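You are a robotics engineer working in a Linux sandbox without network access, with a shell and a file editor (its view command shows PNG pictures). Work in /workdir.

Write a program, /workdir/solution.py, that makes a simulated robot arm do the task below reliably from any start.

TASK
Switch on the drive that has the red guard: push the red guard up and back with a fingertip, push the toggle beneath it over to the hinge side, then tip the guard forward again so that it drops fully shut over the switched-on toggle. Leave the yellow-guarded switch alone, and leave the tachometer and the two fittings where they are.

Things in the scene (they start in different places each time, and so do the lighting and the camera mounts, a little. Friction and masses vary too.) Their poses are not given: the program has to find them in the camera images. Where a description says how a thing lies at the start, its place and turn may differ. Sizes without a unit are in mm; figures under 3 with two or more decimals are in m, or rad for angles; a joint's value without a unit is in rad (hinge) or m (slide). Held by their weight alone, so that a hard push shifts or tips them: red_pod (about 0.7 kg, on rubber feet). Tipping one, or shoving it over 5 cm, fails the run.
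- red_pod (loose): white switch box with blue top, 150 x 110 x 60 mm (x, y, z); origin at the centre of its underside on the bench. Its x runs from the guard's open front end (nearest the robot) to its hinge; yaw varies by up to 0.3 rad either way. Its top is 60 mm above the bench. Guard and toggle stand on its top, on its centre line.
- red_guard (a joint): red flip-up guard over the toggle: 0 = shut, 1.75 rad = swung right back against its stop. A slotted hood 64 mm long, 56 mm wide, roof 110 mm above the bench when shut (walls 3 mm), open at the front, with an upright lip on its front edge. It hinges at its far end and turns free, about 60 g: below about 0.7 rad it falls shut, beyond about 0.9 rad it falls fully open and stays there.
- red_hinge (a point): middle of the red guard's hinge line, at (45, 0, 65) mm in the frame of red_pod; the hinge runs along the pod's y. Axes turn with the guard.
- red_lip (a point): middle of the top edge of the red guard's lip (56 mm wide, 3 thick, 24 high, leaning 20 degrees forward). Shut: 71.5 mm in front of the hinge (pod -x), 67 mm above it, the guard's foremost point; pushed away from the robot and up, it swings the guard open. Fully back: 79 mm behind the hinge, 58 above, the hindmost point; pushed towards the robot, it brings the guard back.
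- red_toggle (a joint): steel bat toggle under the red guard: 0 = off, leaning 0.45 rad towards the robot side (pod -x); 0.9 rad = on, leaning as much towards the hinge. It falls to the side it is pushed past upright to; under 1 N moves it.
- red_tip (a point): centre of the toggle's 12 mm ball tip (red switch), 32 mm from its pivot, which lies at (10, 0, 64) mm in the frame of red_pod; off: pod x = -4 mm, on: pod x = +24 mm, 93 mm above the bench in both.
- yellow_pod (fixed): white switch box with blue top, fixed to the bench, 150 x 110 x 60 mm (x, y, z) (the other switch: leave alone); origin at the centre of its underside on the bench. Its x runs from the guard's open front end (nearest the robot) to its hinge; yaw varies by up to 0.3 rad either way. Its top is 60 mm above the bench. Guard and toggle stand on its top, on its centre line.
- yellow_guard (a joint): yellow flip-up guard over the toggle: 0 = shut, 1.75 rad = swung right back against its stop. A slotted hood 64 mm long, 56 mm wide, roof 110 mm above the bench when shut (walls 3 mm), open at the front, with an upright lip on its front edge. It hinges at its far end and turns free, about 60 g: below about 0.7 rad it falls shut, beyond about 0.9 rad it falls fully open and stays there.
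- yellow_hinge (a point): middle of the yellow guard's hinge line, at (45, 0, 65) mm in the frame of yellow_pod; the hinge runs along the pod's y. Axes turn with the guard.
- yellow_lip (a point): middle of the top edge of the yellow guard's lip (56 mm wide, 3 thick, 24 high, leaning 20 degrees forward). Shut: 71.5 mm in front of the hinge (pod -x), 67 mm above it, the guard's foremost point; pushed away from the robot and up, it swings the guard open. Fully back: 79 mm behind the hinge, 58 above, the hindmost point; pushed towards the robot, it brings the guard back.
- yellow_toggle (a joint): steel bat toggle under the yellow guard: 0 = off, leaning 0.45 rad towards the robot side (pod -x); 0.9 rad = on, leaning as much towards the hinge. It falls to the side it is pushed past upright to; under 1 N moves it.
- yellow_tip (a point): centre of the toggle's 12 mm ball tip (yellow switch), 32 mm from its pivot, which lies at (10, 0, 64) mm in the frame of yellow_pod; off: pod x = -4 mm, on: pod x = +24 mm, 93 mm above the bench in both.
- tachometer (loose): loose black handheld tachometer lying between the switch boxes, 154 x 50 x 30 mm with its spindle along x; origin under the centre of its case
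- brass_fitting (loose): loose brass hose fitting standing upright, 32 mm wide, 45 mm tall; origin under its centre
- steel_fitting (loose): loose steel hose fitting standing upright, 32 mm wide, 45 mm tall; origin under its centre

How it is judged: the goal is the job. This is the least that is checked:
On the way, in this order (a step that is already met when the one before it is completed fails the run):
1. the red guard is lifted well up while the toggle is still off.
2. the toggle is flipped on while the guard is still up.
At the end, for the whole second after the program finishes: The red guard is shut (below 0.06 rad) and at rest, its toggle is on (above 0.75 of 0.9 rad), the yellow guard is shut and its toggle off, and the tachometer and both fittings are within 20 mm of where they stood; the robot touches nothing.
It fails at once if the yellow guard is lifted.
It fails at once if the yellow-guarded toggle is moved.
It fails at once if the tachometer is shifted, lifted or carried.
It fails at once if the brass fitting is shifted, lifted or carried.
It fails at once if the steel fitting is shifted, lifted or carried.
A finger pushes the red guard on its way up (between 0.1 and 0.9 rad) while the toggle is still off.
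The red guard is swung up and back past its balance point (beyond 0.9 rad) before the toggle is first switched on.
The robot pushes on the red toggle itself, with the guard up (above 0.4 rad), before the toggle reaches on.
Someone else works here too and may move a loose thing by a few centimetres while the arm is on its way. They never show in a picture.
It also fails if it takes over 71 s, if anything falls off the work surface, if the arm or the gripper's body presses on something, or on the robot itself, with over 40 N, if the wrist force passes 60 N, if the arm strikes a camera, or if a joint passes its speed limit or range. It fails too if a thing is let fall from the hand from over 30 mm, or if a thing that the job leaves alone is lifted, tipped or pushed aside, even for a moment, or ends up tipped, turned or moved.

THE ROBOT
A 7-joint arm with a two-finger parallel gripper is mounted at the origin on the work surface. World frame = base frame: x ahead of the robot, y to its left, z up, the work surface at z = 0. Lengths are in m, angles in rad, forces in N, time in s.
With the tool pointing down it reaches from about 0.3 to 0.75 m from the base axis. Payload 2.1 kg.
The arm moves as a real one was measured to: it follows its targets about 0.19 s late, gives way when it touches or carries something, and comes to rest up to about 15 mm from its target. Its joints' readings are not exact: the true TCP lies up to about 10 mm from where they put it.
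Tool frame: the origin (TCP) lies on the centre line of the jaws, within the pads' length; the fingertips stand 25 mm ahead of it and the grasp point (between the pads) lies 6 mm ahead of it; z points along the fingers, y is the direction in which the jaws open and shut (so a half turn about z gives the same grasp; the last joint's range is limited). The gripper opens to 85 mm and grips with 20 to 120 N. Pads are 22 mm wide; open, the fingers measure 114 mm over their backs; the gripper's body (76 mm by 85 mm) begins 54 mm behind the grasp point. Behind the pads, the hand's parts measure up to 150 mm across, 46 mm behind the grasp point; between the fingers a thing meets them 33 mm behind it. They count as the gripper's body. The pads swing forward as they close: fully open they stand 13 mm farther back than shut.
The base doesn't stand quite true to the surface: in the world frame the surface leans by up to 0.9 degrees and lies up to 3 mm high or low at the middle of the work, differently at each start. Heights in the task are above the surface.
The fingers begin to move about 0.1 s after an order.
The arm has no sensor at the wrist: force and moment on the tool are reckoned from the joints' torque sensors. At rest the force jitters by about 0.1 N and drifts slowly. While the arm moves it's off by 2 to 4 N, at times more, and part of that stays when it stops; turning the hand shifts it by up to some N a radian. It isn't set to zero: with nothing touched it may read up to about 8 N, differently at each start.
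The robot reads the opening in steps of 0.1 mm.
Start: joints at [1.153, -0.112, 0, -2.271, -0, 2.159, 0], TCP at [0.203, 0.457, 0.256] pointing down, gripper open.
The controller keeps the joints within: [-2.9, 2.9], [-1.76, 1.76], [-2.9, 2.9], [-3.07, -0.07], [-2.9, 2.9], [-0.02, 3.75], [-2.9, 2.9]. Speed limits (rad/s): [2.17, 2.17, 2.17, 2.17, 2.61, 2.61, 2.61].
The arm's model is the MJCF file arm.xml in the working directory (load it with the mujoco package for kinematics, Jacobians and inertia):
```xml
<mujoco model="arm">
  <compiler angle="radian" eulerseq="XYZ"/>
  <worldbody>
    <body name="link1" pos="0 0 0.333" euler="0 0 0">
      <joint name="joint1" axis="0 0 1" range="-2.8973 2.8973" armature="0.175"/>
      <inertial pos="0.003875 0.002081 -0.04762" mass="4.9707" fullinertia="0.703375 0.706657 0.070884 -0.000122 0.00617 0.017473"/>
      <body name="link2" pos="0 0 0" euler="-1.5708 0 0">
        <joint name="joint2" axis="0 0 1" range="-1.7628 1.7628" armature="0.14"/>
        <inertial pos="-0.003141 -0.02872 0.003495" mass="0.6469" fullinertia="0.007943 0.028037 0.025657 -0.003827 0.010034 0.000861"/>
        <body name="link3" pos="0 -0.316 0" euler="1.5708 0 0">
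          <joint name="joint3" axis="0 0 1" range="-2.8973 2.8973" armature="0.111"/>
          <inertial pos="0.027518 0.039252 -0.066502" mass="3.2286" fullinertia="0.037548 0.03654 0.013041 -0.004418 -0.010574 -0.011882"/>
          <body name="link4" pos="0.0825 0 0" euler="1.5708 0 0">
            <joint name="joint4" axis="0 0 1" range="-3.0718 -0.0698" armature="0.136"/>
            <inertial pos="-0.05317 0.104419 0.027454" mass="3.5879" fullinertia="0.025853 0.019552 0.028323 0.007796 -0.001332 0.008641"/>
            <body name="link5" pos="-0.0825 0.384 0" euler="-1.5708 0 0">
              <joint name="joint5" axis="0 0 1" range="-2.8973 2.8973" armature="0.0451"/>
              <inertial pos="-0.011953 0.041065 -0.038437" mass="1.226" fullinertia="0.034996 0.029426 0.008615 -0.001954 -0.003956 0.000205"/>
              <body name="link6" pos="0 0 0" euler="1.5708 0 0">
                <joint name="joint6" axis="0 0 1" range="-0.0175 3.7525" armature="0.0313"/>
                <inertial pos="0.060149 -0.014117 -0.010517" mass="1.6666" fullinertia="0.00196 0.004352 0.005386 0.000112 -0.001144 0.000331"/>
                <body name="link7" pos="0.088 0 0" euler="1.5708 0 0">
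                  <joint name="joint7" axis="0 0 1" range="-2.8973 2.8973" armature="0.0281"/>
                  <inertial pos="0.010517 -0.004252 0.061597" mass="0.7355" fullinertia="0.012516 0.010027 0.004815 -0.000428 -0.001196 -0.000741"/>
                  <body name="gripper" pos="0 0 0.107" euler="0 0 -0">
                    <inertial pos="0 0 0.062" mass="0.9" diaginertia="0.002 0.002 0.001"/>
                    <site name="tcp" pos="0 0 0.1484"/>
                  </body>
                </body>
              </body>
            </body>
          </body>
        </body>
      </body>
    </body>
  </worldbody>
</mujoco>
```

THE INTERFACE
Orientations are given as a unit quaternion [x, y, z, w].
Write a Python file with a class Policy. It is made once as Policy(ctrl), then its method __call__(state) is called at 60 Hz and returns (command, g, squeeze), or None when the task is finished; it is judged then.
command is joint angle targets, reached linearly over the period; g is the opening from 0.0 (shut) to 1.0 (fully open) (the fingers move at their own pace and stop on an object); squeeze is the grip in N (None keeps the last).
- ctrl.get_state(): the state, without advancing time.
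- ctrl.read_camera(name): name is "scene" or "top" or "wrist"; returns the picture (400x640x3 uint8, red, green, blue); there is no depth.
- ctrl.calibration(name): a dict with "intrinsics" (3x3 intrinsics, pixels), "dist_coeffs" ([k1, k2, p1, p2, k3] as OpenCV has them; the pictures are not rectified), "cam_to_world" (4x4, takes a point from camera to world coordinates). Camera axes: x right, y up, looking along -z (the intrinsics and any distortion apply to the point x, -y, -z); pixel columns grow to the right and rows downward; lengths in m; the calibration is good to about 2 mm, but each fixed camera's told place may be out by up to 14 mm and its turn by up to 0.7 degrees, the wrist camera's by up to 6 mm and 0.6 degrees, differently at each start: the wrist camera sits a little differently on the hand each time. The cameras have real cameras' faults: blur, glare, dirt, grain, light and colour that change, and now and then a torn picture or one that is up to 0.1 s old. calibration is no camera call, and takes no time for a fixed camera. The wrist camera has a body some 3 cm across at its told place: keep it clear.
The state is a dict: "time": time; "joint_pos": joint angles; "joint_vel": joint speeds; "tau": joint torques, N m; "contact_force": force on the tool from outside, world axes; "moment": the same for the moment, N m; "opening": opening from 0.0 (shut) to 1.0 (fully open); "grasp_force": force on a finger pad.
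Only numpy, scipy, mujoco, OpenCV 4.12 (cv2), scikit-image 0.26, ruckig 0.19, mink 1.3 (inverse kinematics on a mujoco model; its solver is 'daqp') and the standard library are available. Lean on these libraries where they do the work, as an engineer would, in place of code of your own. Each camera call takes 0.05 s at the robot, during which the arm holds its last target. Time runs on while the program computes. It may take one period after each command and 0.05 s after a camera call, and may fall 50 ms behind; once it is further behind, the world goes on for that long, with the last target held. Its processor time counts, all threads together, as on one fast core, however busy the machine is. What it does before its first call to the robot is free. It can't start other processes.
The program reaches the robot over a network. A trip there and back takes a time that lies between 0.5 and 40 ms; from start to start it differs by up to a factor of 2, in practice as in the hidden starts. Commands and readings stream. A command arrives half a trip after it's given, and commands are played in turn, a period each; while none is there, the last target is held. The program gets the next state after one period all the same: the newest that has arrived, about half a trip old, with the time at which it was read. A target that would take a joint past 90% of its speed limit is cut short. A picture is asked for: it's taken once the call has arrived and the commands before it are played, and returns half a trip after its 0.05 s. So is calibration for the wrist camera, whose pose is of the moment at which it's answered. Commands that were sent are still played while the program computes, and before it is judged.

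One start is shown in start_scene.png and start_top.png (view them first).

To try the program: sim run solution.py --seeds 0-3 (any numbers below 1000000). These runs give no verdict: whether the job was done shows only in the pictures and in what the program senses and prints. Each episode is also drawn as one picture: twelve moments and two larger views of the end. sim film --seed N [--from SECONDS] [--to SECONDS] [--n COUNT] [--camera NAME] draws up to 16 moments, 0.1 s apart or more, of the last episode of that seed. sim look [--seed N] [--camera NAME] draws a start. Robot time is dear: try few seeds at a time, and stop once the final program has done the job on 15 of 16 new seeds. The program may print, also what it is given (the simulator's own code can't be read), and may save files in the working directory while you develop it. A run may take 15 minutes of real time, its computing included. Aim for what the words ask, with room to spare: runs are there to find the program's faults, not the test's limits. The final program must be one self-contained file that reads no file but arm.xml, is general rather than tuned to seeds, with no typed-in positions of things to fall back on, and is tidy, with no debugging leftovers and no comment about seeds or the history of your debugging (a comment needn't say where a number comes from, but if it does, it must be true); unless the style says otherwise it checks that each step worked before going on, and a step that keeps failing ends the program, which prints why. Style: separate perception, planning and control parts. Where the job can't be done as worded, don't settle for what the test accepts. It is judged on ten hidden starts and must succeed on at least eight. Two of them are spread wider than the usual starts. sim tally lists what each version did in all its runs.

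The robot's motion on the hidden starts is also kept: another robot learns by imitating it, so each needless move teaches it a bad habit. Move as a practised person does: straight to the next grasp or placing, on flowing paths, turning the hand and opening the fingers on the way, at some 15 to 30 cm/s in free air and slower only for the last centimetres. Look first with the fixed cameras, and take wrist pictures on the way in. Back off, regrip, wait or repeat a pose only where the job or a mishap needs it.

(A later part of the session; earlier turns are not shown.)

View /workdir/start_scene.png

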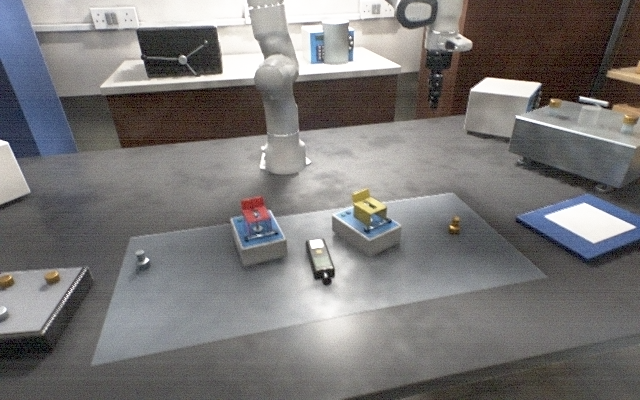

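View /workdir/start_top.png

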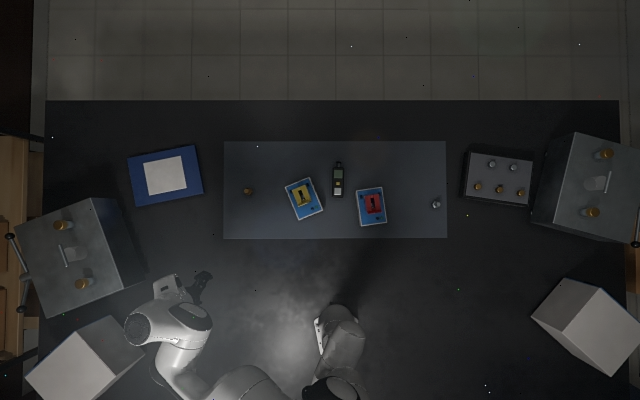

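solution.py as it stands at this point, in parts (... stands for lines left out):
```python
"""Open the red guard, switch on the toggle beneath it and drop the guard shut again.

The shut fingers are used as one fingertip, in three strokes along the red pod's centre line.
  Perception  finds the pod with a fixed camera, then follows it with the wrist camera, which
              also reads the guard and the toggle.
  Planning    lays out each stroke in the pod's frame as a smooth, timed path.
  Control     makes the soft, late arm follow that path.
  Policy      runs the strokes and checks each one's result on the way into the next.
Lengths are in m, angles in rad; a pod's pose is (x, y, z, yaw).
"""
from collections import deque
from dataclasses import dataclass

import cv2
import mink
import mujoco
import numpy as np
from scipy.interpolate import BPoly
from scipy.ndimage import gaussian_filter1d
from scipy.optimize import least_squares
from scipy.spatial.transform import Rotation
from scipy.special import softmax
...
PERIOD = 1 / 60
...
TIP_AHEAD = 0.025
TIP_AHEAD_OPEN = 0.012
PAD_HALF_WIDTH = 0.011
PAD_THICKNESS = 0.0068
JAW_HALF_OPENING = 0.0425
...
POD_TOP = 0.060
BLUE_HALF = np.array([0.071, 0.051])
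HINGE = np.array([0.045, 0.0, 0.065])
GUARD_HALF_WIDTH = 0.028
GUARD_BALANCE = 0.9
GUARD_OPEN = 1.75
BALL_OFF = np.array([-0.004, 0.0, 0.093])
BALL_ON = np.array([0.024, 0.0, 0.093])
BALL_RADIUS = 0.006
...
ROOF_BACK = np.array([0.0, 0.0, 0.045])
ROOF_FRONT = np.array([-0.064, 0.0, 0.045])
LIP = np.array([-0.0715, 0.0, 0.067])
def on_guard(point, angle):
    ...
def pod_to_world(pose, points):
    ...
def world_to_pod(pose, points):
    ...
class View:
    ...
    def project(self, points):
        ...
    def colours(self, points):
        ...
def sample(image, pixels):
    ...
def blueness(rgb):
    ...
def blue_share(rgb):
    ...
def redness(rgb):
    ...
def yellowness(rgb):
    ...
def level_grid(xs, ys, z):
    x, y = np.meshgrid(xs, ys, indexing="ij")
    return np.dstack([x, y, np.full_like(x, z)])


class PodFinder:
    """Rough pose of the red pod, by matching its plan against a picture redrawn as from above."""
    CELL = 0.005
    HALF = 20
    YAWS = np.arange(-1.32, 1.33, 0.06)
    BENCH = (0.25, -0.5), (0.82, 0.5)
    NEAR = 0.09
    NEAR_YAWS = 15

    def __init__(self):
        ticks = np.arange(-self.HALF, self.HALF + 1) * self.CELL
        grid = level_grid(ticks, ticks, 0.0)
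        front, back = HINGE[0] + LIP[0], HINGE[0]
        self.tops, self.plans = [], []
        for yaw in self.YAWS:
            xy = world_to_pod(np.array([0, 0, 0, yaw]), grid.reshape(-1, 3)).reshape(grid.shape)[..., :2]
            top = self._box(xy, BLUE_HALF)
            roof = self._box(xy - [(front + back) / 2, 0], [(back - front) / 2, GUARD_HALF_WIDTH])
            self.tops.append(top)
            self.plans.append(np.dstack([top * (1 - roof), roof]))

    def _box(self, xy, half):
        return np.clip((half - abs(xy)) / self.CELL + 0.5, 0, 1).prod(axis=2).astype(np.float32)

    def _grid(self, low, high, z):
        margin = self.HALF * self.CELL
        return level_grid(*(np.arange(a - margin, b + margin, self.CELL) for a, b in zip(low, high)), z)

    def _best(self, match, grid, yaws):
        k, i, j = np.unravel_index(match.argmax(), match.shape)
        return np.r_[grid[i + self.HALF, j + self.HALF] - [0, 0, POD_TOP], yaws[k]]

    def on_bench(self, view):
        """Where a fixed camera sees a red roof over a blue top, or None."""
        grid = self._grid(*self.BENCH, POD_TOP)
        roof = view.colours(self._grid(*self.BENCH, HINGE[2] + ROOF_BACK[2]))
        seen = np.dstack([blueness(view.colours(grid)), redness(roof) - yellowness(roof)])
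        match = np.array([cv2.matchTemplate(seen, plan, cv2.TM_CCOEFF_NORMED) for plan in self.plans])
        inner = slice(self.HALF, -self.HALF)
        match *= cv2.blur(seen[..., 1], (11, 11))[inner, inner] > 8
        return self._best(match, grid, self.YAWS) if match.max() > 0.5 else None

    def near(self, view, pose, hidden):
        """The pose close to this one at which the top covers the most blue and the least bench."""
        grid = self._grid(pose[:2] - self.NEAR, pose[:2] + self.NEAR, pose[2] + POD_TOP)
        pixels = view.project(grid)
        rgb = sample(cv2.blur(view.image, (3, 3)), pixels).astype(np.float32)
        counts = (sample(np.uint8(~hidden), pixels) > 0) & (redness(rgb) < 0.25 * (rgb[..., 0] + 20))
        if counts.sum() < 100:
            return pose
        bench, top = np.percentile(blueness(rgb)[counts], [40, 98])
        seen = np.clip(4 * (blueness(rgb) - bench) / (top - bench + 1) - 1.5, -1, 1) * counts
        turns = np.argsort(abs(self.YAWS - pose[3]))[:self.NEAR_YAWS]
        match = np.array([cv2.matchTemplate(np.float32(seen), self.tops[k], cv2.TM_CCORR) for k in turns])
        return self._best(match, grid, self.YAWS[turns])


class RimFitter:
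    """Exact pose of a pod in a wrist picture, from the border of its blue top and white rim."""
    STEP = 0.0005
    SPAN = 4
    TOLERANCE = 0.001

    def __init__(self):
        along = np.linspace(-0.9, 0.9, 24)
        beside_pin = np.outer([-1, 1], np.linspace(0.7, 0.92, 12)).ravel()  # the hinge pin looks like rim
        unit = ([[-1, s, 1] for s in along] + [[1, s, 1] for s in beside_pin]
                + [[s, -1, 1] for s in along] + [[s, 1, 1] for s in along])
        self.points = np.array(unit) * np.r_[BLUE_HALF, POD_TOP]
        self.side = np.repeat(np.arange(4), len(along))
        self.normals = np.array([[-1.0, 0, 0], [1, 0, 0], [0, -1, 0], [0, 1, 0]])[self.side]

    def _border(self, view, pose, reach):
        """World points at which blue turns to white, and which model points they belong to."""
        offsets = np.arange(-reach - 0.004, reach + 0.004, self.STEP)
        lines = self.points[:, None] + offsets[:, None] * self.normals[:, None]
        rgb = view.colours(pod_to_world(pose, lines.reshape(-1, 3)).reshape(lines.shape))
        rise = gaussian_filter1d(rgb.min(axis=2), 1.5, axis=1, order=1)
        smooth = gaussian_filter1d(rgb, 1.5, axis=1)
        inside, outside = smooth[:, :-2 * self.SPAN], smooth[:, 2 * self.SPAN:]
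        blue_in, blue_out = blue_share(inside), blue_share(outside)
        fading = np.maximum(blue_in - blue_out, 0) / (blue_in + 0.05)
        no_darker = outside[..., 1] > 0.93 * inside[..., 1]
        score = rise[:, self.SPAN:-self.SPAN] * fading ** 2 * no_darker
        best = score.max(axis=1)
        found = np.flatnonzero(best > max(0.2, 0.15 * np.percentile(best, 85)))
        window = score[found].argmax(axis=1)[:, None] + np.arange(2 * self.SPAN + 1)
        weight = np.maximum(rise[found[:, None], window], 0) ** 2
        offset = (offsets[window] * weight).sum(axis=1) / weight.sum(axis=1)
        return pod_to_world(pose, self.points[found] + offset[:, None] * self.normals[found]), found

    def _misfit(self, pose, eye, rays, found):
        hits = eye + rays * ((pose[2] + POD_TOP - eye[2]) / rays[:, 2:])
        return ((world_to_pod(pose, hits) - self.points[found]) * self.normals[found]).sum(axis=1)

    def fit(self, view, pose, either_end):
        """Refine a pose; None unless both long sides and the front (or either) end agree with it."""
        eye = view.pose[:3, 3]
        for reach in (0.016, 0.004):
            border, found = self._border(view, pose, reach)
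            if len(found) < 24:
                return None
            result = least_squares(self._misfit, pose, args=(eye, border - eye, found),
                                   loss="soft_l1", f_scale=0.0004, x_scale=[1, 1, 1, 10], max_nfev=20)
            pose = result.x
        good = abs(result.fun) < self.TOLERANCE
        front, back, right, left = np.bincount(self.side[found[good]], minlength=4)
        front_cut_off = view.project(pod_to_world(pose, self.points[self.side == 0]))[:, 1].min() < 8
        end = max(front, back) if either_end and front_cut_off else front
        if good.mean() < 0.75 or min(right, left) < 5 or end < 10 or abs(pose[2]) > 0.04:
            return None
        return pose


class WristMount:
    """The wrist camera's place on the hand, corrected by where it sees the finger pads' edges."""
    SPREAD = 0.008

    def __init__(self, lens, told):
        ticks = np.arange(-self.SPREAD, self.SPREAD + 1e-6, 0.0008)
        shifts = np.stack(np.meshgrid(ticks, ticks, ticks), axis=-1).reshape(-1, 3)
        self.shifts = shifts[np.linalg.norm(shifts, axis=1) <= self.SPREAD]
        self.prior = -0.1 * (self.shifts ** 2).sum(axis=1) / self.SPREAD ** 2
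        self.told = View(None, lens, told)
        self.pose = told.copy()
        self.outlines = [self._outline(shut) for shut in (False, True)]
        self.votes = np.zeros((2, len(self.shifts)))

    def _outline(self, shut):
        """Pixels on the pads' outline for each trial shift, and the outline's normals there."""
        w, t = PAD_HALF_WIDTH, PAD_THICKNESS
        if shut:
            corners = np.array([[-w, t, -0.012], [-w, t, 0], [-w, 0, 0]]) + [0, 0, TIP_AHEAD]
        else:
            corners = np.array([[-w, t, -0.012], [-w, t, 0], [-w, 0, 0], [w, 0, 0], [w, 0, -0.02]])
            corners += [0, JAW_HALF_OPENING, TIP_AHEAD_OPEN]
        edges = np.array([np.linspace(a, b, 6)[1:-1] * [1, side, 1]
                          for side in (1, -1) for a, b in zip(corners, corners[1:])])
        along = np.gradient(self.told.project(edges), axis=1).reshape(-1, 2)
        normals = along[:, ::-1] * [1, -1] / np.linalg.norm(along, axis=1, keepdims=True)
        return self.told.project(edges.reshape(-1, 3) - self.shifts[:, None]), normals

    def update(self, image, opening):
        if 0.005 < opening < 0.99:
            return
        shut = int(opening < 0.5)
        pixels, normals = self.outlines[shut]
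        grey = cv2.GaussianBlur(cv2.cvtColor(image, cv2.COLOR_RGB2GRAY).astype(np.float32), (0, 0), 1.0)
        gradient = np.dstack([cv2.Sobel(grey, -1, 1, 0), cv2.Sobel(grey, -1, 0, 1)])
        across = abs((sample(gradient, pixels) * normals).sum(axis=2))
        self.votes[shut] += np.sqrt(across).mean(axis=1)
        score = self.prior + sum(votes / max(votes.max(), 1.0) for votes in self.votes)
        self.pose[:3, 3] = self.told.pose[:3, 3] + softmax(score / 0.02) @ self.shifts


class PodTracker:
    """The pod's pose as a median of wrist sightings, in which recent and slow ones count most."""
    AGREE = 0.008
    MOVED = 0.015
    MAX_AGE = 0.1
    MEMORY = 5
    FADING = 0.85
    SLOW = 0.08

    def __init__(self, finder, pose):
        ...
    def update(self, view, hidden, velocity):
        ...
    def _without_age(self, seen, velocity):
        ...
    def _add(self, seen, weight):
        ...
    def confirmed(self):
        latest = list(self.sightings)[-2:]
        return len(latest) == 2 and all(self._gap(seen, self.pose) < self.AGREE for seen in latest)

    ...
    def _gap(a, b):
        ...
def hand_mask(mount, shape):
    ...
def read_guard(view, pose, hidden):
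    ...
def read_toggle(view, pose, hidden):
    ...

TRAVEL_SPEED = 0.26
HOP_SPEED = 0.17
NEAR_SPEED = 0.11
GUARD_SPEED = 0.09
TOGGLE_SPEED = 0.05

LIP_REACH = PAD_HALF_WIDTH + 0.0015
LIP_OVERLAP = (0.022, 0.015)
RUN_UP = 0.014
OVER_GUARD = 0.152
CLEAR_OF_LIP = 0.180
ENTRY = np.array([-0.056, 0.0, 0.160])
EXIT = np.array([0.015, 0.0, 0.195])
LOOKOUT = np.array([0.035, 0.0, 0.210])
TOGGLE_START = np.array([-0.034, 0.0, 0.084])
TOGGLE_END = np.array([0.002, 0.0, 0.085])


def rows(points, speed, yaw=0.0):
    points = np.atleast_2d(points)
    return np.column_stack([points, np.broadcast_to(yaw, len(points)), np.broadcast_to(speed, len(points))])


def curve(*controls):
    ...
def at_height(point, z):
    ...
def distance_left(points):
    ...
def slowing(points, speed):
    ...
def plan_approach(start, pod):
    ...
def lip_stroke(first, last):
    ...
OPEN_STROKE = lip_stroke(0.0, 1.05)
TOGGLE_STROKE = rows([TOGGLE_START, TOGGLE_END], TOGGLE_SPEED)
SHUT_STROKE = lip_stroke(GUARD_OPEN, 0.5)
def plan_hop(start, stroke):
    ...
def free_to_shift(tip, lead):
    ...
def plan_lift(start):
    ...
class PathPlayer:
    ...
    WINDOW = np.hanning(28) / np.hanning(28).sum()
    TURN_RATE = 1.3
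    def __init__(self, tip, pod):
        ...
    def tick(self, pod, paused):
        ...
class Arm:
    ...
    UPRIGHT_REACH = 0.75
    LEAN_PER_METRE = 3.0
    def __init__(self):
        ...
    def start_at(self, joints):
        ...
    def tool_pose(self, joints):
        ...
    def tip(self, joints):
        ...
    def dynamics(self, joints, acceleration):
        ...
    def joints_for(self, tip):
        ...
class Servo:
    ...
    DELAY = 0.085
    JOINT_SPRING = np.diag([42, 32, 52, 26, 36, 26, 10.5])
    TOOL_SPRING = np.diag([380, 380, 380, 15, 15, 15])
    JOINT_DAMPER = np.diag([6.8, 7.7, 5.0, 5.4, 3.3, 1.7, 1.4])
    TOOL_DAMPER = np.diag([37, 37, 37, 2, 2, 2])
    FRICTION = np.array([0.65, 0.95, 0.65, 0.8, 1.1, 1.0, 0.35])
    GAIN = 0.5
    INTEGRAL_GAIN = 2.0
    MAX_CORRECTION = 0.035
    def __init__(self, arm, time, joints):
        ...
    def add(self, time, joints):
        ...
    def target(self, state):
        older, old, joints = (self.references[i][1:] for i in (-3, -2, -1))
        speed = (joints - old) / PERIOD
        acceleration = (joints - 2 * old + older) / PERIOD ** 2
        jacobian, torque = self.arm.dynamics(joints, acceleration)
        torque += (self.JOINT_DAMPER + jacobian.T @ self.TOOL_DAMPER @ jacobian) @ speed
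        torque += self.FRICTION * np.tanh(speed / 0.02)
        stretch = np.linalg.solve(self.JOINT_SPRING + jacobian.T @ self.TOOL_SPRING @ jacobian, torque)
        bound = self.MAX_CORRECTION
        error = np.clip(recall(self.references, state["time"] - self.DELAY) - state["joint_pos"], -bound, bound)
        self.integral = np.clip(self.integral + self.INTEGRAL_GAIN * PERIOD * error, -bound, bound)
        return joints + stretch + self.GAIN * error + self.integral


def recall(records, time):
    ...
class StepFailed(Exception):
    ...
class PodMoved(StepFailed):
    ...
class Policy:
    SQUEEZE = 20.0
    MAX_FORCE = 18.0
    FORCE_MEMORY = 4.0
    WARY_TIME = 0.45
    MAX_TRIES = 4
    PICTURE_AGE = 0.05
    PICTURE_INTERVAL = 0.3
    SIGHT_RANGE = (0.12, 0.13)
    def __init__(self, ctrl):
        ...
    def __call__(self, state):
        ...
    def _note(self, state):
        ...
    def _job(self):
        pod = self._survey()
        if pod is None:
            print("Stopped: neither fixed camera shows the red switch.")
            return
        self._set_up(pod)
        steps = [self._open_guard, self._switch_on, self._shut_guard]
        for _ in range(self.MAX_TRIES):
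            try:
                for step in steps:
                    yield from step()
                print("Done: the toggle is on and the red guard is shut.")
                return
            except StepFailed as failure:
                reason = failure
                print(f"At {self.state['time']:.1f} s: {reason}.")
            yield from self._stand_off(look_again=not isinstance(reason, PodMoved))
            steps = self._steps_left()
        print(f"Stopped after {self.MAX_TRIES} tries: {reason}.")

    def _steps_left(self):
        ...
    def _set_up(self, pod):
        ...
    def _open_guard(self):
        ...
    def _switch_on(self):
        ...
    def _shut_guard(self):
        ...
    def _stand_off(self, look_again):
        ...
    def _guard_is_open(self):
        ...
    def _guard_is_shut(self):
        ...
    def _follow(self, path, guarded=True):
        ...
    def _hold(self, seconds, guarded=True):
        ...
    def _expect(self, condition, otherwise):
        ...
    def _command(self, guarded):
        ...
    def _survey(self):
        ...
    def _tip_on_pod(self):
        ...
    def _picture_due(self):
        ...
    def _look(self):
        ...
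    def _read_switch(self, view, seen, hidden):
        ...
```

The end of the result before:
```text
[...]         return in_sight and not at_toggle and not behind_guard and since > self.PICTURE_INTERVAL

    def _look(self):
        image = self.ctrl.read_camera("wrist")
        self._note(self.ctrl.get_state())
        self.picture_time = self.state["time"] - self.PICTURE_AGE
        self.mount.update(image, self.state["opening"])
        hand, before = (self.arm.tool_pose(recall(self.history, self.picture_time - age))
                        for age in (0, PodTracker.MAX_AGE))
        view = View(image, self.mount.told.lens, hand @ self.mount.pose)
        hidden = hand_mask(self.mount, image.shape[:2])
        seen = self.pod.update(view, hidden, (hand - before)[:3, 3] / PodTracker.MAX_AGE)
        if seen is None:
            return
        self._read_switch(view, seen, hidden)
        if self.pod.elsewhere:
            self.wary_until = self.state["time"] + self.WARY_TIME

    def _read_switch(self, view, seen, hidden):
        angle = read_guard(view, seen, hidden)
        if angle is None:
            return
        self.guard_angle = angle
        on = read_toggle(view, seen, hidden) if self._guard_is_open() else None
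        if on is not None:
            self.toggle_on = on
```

```bash
cd /workdir; python - <<'E'
s=open('solution.py').read()
def rep(a,b):
    global s
    assert a in s,a
    s=s.replace(a,b)
rep("look_again=not isinstance(reason, PodMoved))","look_again=self.toggle_on or not isinstance(reason, PodMoved))")
rep("with a fixed camera, then follows it with the wrist camera, which\n              also","with the fixed cameras, then follows it with the wrist camera,\n              which also")
rep("as a smooth, timed path.","as a path with speeds.")
rep("makes the soft, late arm follow that path.","smooths that path and makes the soft, late arm follow it.")
rep("list(self.sightings)[-2:]","self.sightings[-2:]")
rep("    HALF = 20\n","    HALF = 20  # cells from a template's middle to its edge\n")
rep("(0.82, 0.5)\n","(0.82, 0.5)  # corners of the area searched\n")
rep("    SPAN = 4\n","    SPAN = 4  # steps to either side of a border at which its colours are read\n")
rep("    AGREE = 0.008\n    MOVED = 0.015\n    MAX_AGE = 0.1\n    MEMORY = 5\n    FADING = 0.85\n    SLOW = 0.08\n","""    AGREE = 0.008  # sightings this close confirm the pose
    MOVED = 0.015  # one this far off shows the pod elsewhere; two in a row restart the median
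    MAX_AGE = 0.1  # s by which a picture may be stale
    MEMORY = 5
    FADING = 0.85
    SLOW = 0.08  # hand speed at which a sighting counts half
""")
rep('''"""Refine a pose; None unless both long sides and the front (or either) end agree with it."""''','''"""Refine a pose; None unless both long sides and the front end agree with it.

        With either_end, the back end will do when the front is out of the picture.
        """''')
rep("LIP_REACH = PAD_HALF_WIDTH + 0.0015\nLIP_OVERLAP = (0.022, 0.015)\n","LIP_REACH = PAD_HALF_WIDTH + 0.0015  # from the fingers' middle to the lip's as they touch\nLIP_OVERLAP = (0.022, 0.015)  # fingertips below the lip's edge, at first and later in a stroke\n")
rep("[0.002, 0.0, 0.085])\n","[0.002, 0.0, 0.085])  # the toggle well past upright, but short of its stop\n")
rep("    def update(self, image, opening):\n",'    def update(self, image, opening):\n        """Take in a picture, if the fingers are fully open or shut in it."""\n')
rep("        error = np.clip(recall(self.references, state[\"time\"] - self.DELAY) - state[\"joint_pos\"], -bound, bound)\n","        expected = recall(self.references, state[\"time\"] - self.DELAY)\n        error = np.clip(expected - state[\"joint_pos\"], -bound, bound)\n")
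open('solution.py','w').write(s)
E
sim run solution.py --seeds 1000-1007 | tee f1.txt
cat > ends.py <<'E'
import cv2,re,sys,numpy as np
I=[]
for s,f in re.findall(r'seed (\d+) drawn, picture: (\S+)',open(sys.argv[1]).read()):
    a=cv2.imread(f); z=lambda x:cv2.resize(x[75:165,30:290],(650,225),interpolation=2)
    b=np.hstack([a[675:1125,130:470],np.vstack([z(a[:225,:300]),z(a[450:675,900:])])]); cv2.putText(b,s,(5,440),0,.8,(0,255,0),2); I.append(b)
cv2.imwrite('z0.png',np.vstack([np.hstack(I[i:i+2]) for i in range(0,len(I),2)]))
E
python ends.py f1.txt
```

View /workdir/z0.png

```text
seed 1000: ran (12.69 s, 0.26 s of it while the program computed)
  peaks (forces smoothed over 0.04 s; joint_speed as a share of its limit): {'wrist_N': 2.03, 'joint_speed': 0.32}
  printed:
    Done: the toggle is on and the red guard is shut.
seed 1001: ran (12.22 s, 0.25 s of it while the program computed)
  peaks (forces smoothed over 0.04 s; joint_speed as a share of its limit): {'wrist_N': 2.49, 'joint_speed': 0.46}
  printed:
    Done: the toggle is on and the red guard is shut.
seed 1002: ran (12.77 s, 0.26 s of it while the program computed)
  peaks (forces smoothed over 0.04 s; joint_speed as a share of its limit): {'wrist_N': 2.11, 'joint_speed': 0.37}
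  printed:
    Done: the toggle is on and the red guard is shut.
seed 1003: ran (12.18 s, 0.25 s of it while the program computed)
  peaks (forces smoothed over 0.04 s; joint_speed as a share of its limit): {'wrist_N': 3.27, 'joint_speed': 0.42}
  printed:
    Done: the toggle is on and the red guard is shut.
seed 1004: ran (11.99 s, 0.28 s of it while the program computed)
  peaks (forces smoothed over 0.04 s; joint_speed as a share of its limit): {'wrist_N': 2.26, 'joint_speed': 0.48}
  printed:
    Done: the toggle is on and the red guard is shut.
seed 1005: ran (12.22 s, 0.26 s of it while the program computed)
  peaks (forces smoothed over 0.04 s; joint_speed as a share of its limit): {'wrist_N': 2.06, 'joint_speed': 0.32}
  printed:
    Done: the toggle is on and the red guard is shut.
seed 1006: ran (13.06 s, 0.28 s of it while the program computed)
  peaks (forces smoothed over 0.04 s; joint_speed as a share of its limit): {'wrist_N': 2.25, 'joint_speed': 0.47}
  printed:
    Done: the toggle is on and the red guard is shut.
seed 1007: ran (13.06 s, 0.25 s of it while the program computed)
  peaks (forces smoothed over 0.04 s; joint_speed as a share of its limit): {'wrist_N': 2.2, 'joint_speed': 0.49}
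  printed:
    Done: the toggle is on and the red guard is shut.
seed 1000 drawn, picture: /workdir/pics/film_33_1000.png
seed 1001 drawn, picture: /workdir/pics/film_33_1001.png
seed 1002 drawn, picture: /workdir/pics/film_33_1002.png
seed 1003 drawn, picture: /workdir/pics/film_33_1003.png
seed 1004 drawn, picture: /workdir/pics/film_33_1004.png
seed 1005 drawn, picture: /workdir/pics/film_33_1005.png
seed 1006 drawn, picture: /workdir/pics/film_33_1006.png
seed 1007 drawn, picture: /workdir/pics/film_33_1007.png
8 run
```

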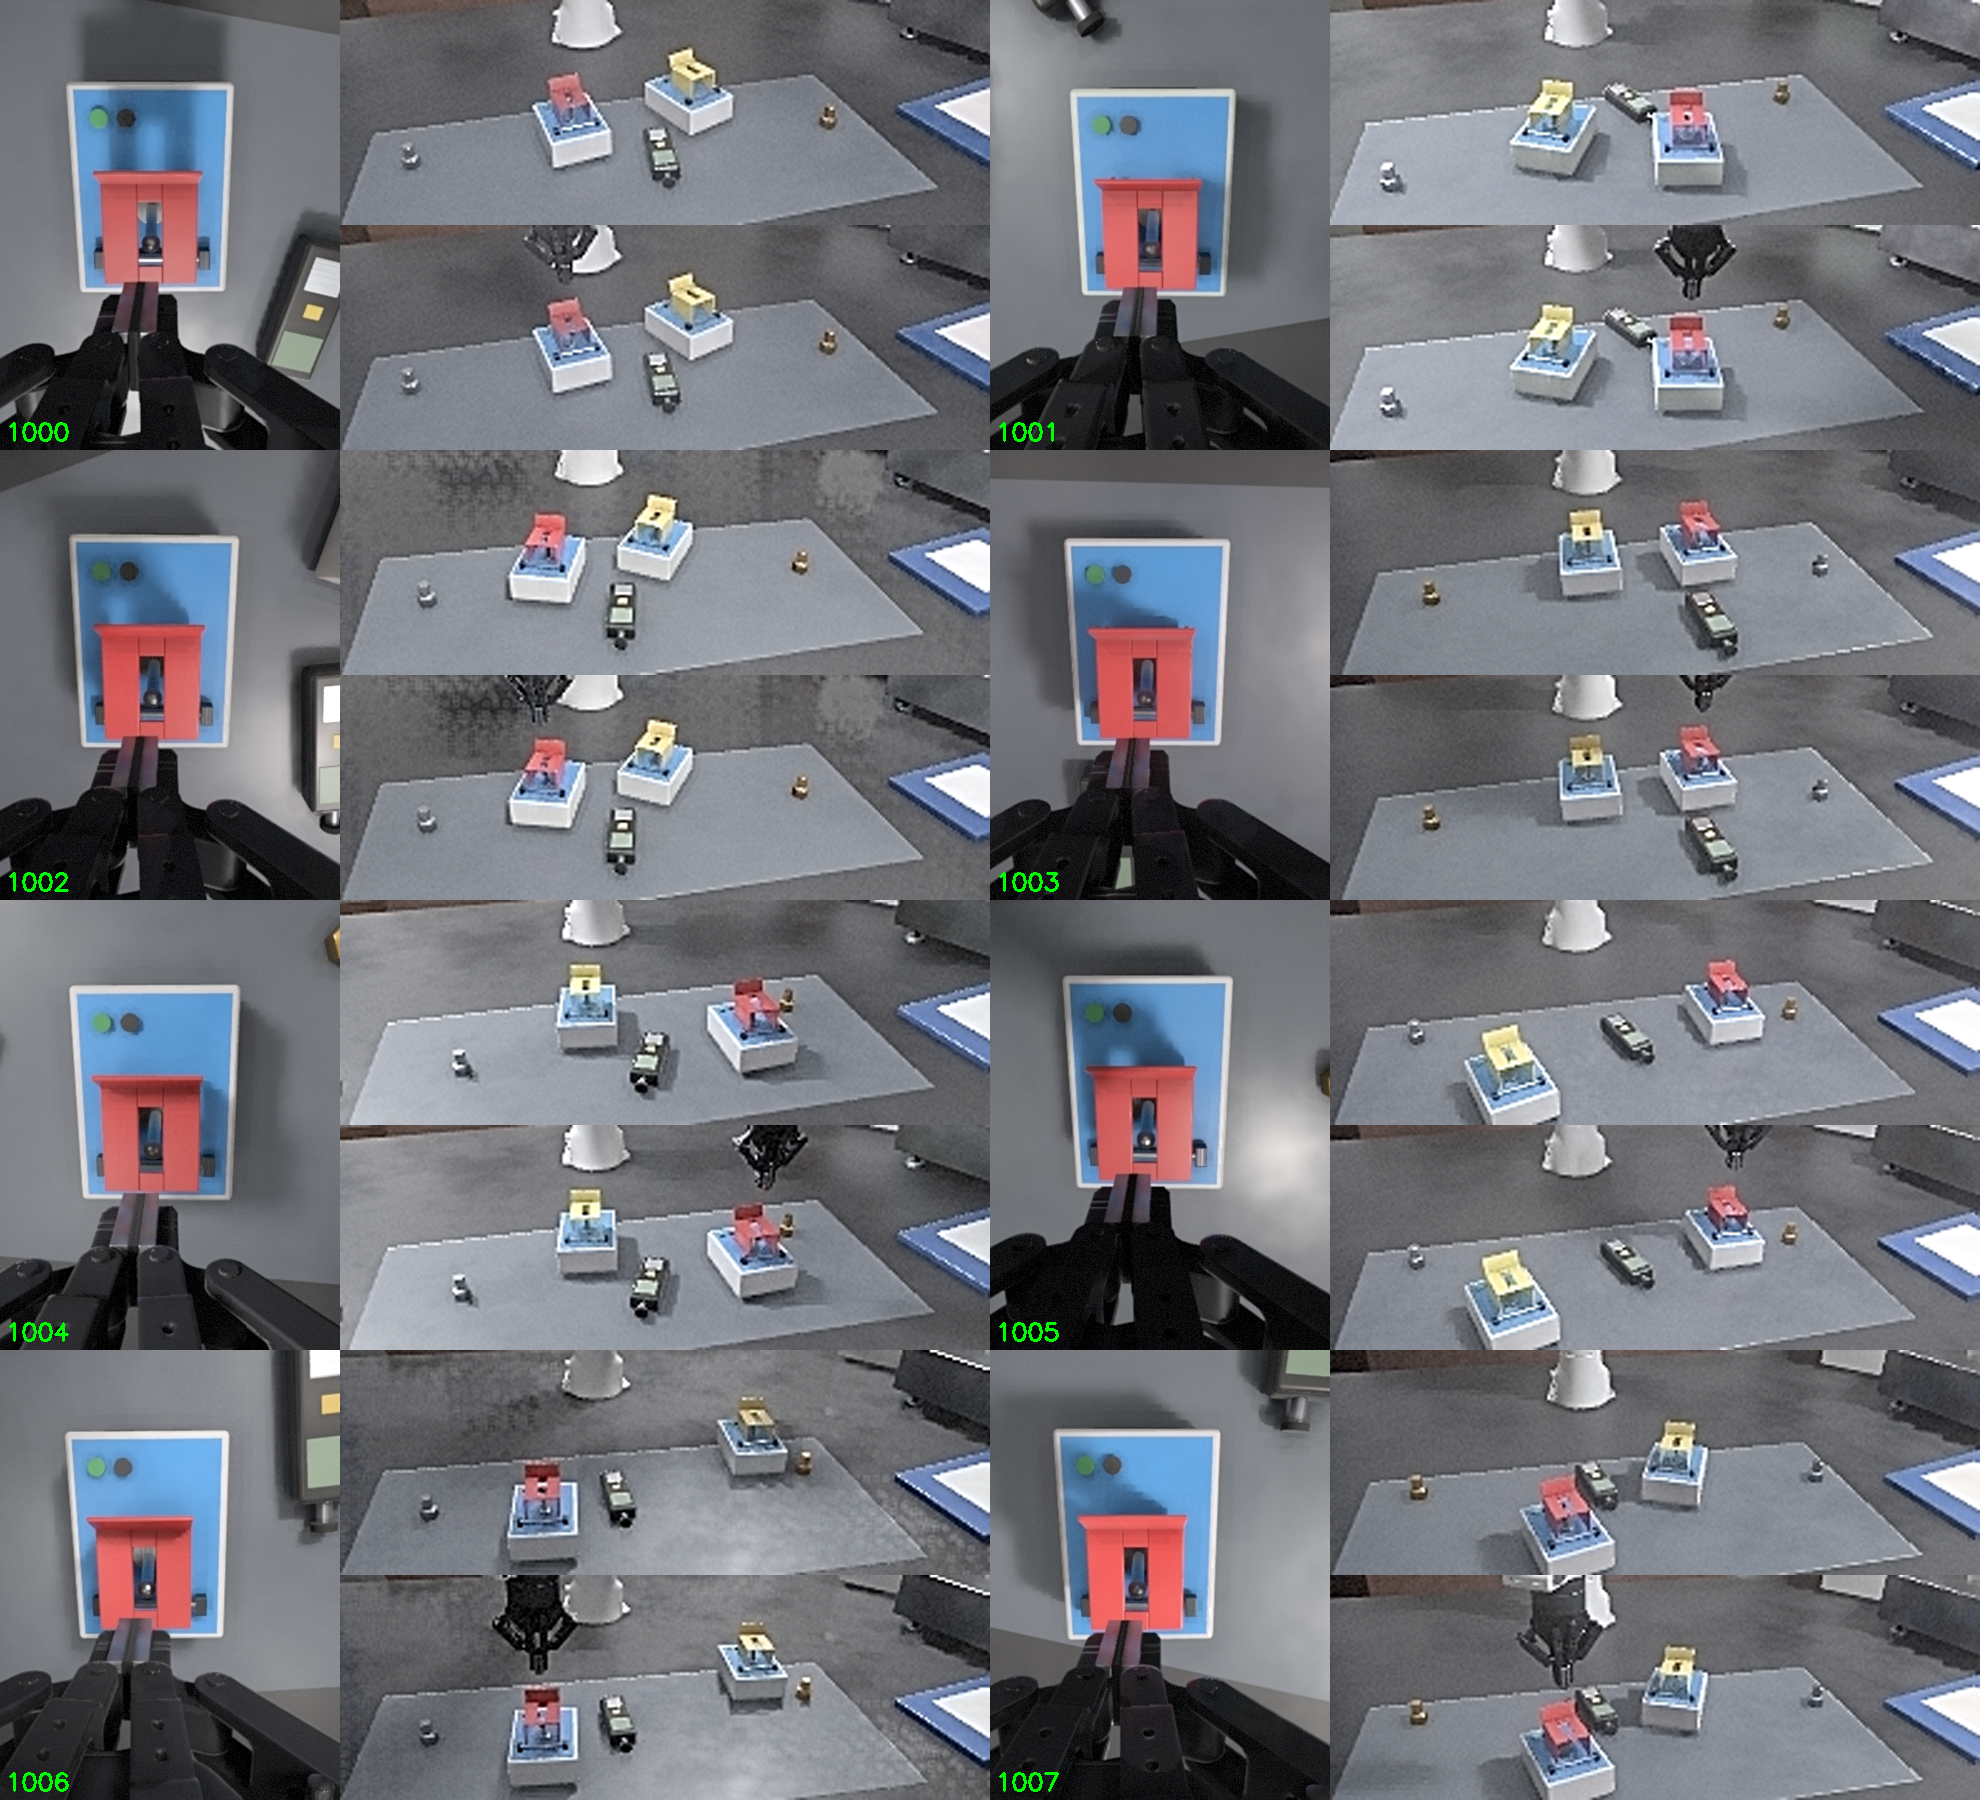

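```bash
cd /workdir; sim run solution.py --seeds 1008-1015 | tee f2.txt; python ends.py f2.txt; sim tally | tail -30
```

View /workdir/z0.png

```text
seed 1008: ran (13.32 s, 0.28 s of it while the program computed)
  peaks (forces smoothed over 0.04 s; joint_speed as a share of its limit): {'wrist_N': 2.51, 'joint_speed': 0.32}
  printed:
    Done: the toggle is on and the red guard is shut.
seed 1009: ran (11.74 s, 0.23 s of it while the program computed)
  peaks (forces smoothed over 0.04 s; joint_speed as a share of its limit): {'wrist_N': 2.48, 'joint_speed': 0.29}
  printed:
    Done: the toggle is on and the red guard is shut.
seed 1010: ran (13.22 s, 0.28 s of it while the program computed)
  peaks (forces smoothed over 0.04 s; joint_speed as a share of its limit): {'wrist_N': 2.05, 'joint_speed': 0.32}
  printed:
    Done: the toggle is on and the red guard is shut.
seed 1011: ran (13.11 s, 0.27 s of it while the program computed)
  peaks (forces smoothed over 0.04 s; joint_speed as a share of its limit): {'wrist_N': 2.04, 'joint_speed': 0.35}
  printed:
    Done: the toggle is on and the red guard is shut.
seed 1012: ran (12.55 s, 0.21 s of it while the program computed)
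  peaks (forces smoothed over 0.04 s; joint_speed as a share of its limit): {'wrist_N': 2.67, 'joint_speed': 0.49}
  printed:
    Done: the toggle is on and the red guard is shut.
seed 1013: ran (12.05 s, 0.23 s of it while the program computed)
  peaks (forces smoothed over 0.04 s; joint_speed as a share of its limit): {'wrist_N': 2.27, 'joint_speed': 0.3}
  printed:
    Done: the toggle is on and the red guard is shut.
seed 1014: ran (13.25 s, 0.24 s of it while the program computed)
  peaks (forces smoothed over 0.04 s; joint_speed as a share of its limit): {'wrist_N': 2.05, 'joint_speed': 0.33}
  printed:
    Done: the toggle is on and the red guard is shut.
seed 1015: ran (13.05 s, 0.26 s of it while the program computed)
  peaks (forces smoothed over 0.04 s; joint_speed as a share of its limit): {'wrist_N': 2.05, 'joint_speed': 0.4}
  printed:
    Done: the toggle is on and the red guard is shut.
seed 1008 drawn, picture: /workdir/pics/film_41_1008.png
seed 1009 drawn, picture: /workdir/pics/film_41_1009.png
seed 1010 drawn, picture: /workdir/pics/film_41_1010.png
seed 1011 drawn, picture: /workdir/pics/film_41_1011.png
seed 1012 drawn, picture: /workdir/pics/film_41_1012.png
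seed 1013 drawn, picture: /workdir/pics/film_41_1013.png
seed 1014 drawn, picture: /workdir/pics/film_41_1014.png
seed 1015 drawn, picture: /workdir/pics/film_41_1015.png
8 run
versions 1-2: 5 runs
version 3, probe2.py: 1 runs, on seeds 3; peak wrist force 6 N, highest fall 0 mm, largest shift of a thing to be left alone 0 mm
version 4, dev.py: 1 runs, on seeds 0; peak wrist force 2 N, highest fall 0 mm, largest shift of a thing to be left alone 0 mm
version 5, dev.py: 1 runs, on seeds 0; peak wrist force 4 N, highest fall 0 mm, largest shift of a thing to be left alone 0 mm
version 6, dev.py: 5 runs, on seeds 1,6,11-12,14; peak wrist force 2 N, highest fall 0 mm, largest shift of a thing to be left alone 0 mm
version 7, dev.py: 6 runs, on seeds 5,9,12,17,23,28; peak wrist force 3 N, highest fall 0 mm, largest shift of a thing to be left alone 0 mm
version 8, inj.py: 1 runs, on seeds 23; peak wrist force 6 N, highest fall 0 mm, largest shift of a thing to be left alone 0 mm
version 9, inj.py: 1 runs, on seeds 28; peak wrist force 7 N, highest fall 0 mm, largest shift of a thing to be left alone 0 mm
version 10, inj.py: 1 runs, on seeds 4; peak wrist force 3 N, highest fall 0 mm, largest shift of a thing to be left alone 0 mm
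version 11, inj.py: 1 runs, on seeds 23; peak wrist force 6 N, highest fall 0 mm, largest shift of a thing to be left alone 0 mm
version 12, inj.py: 1 runs, on seeds 28; peak wrist force 3 N, highest fall 0 mm, largest shift of a thing to be left alone 0 mm
version 13, inj.py: 1 runs, on seeds 23; peak wrist force 3 N, highest fall 0 mm, largest shift of a thing to be left alone 0 mm
version 14, solution.py as it stands: 16 runs, on seeds 1000-1015; peak wrist force 3 N, highest fall 0 mm, largest shift of a thing to be left alone 0 mm
```

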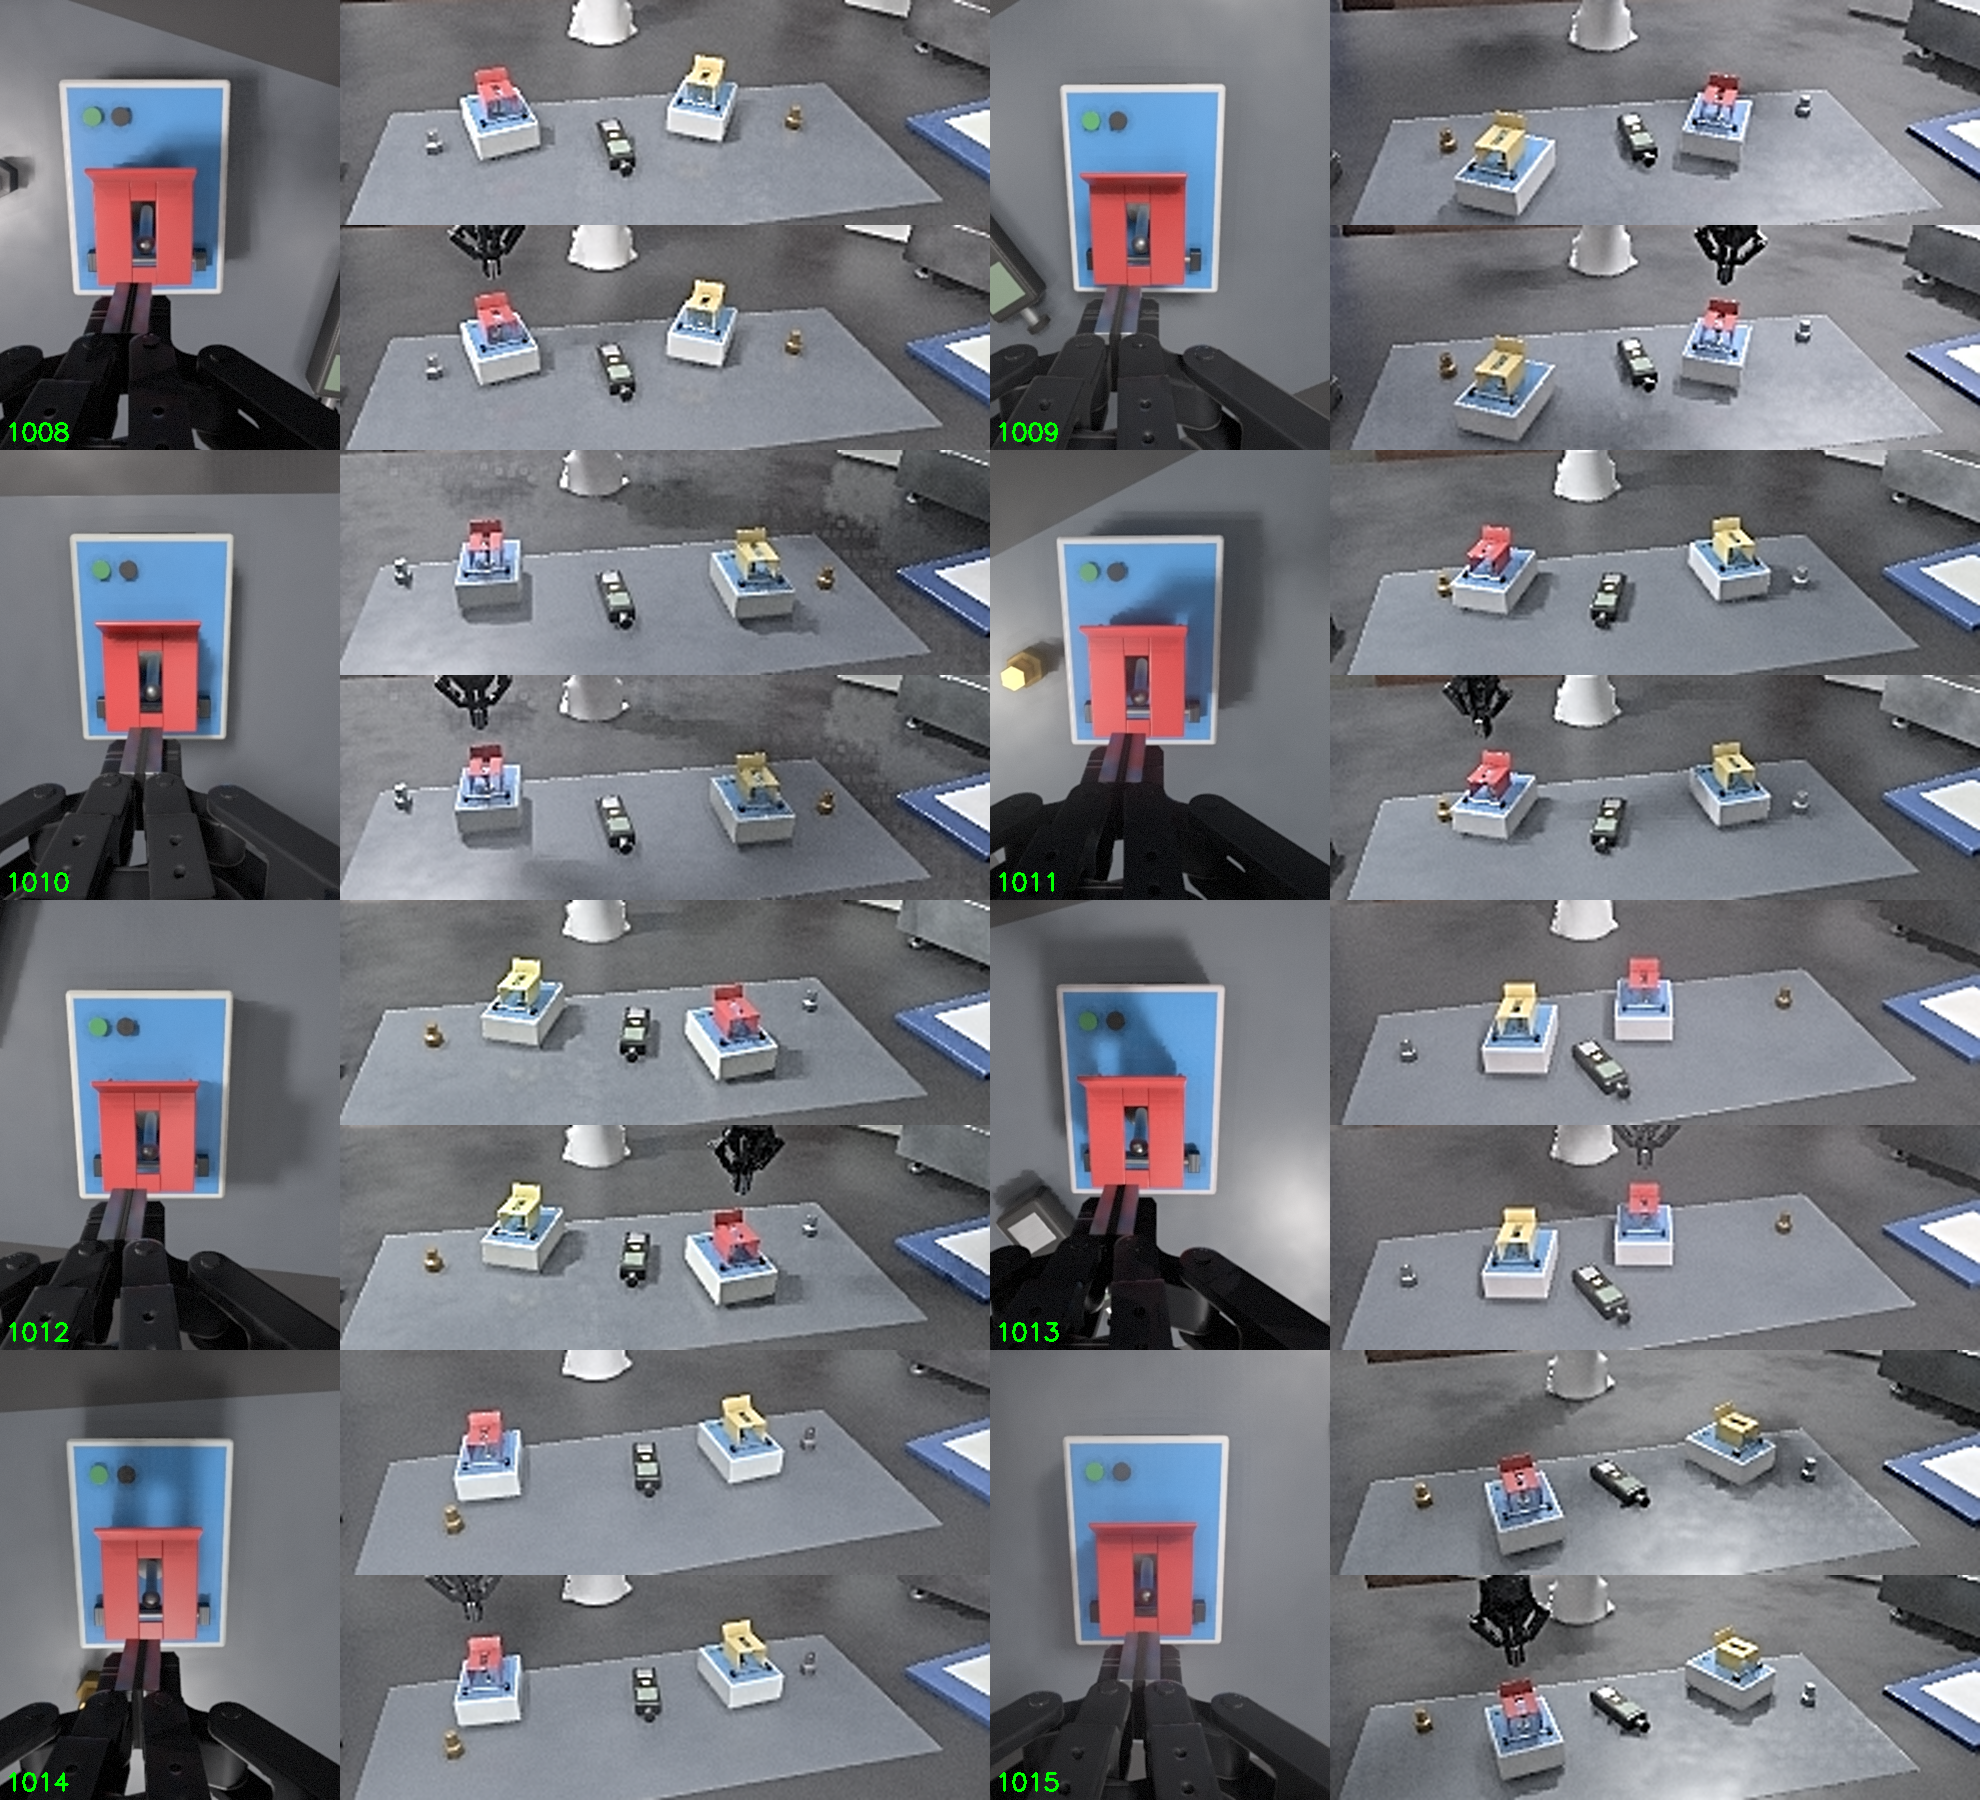

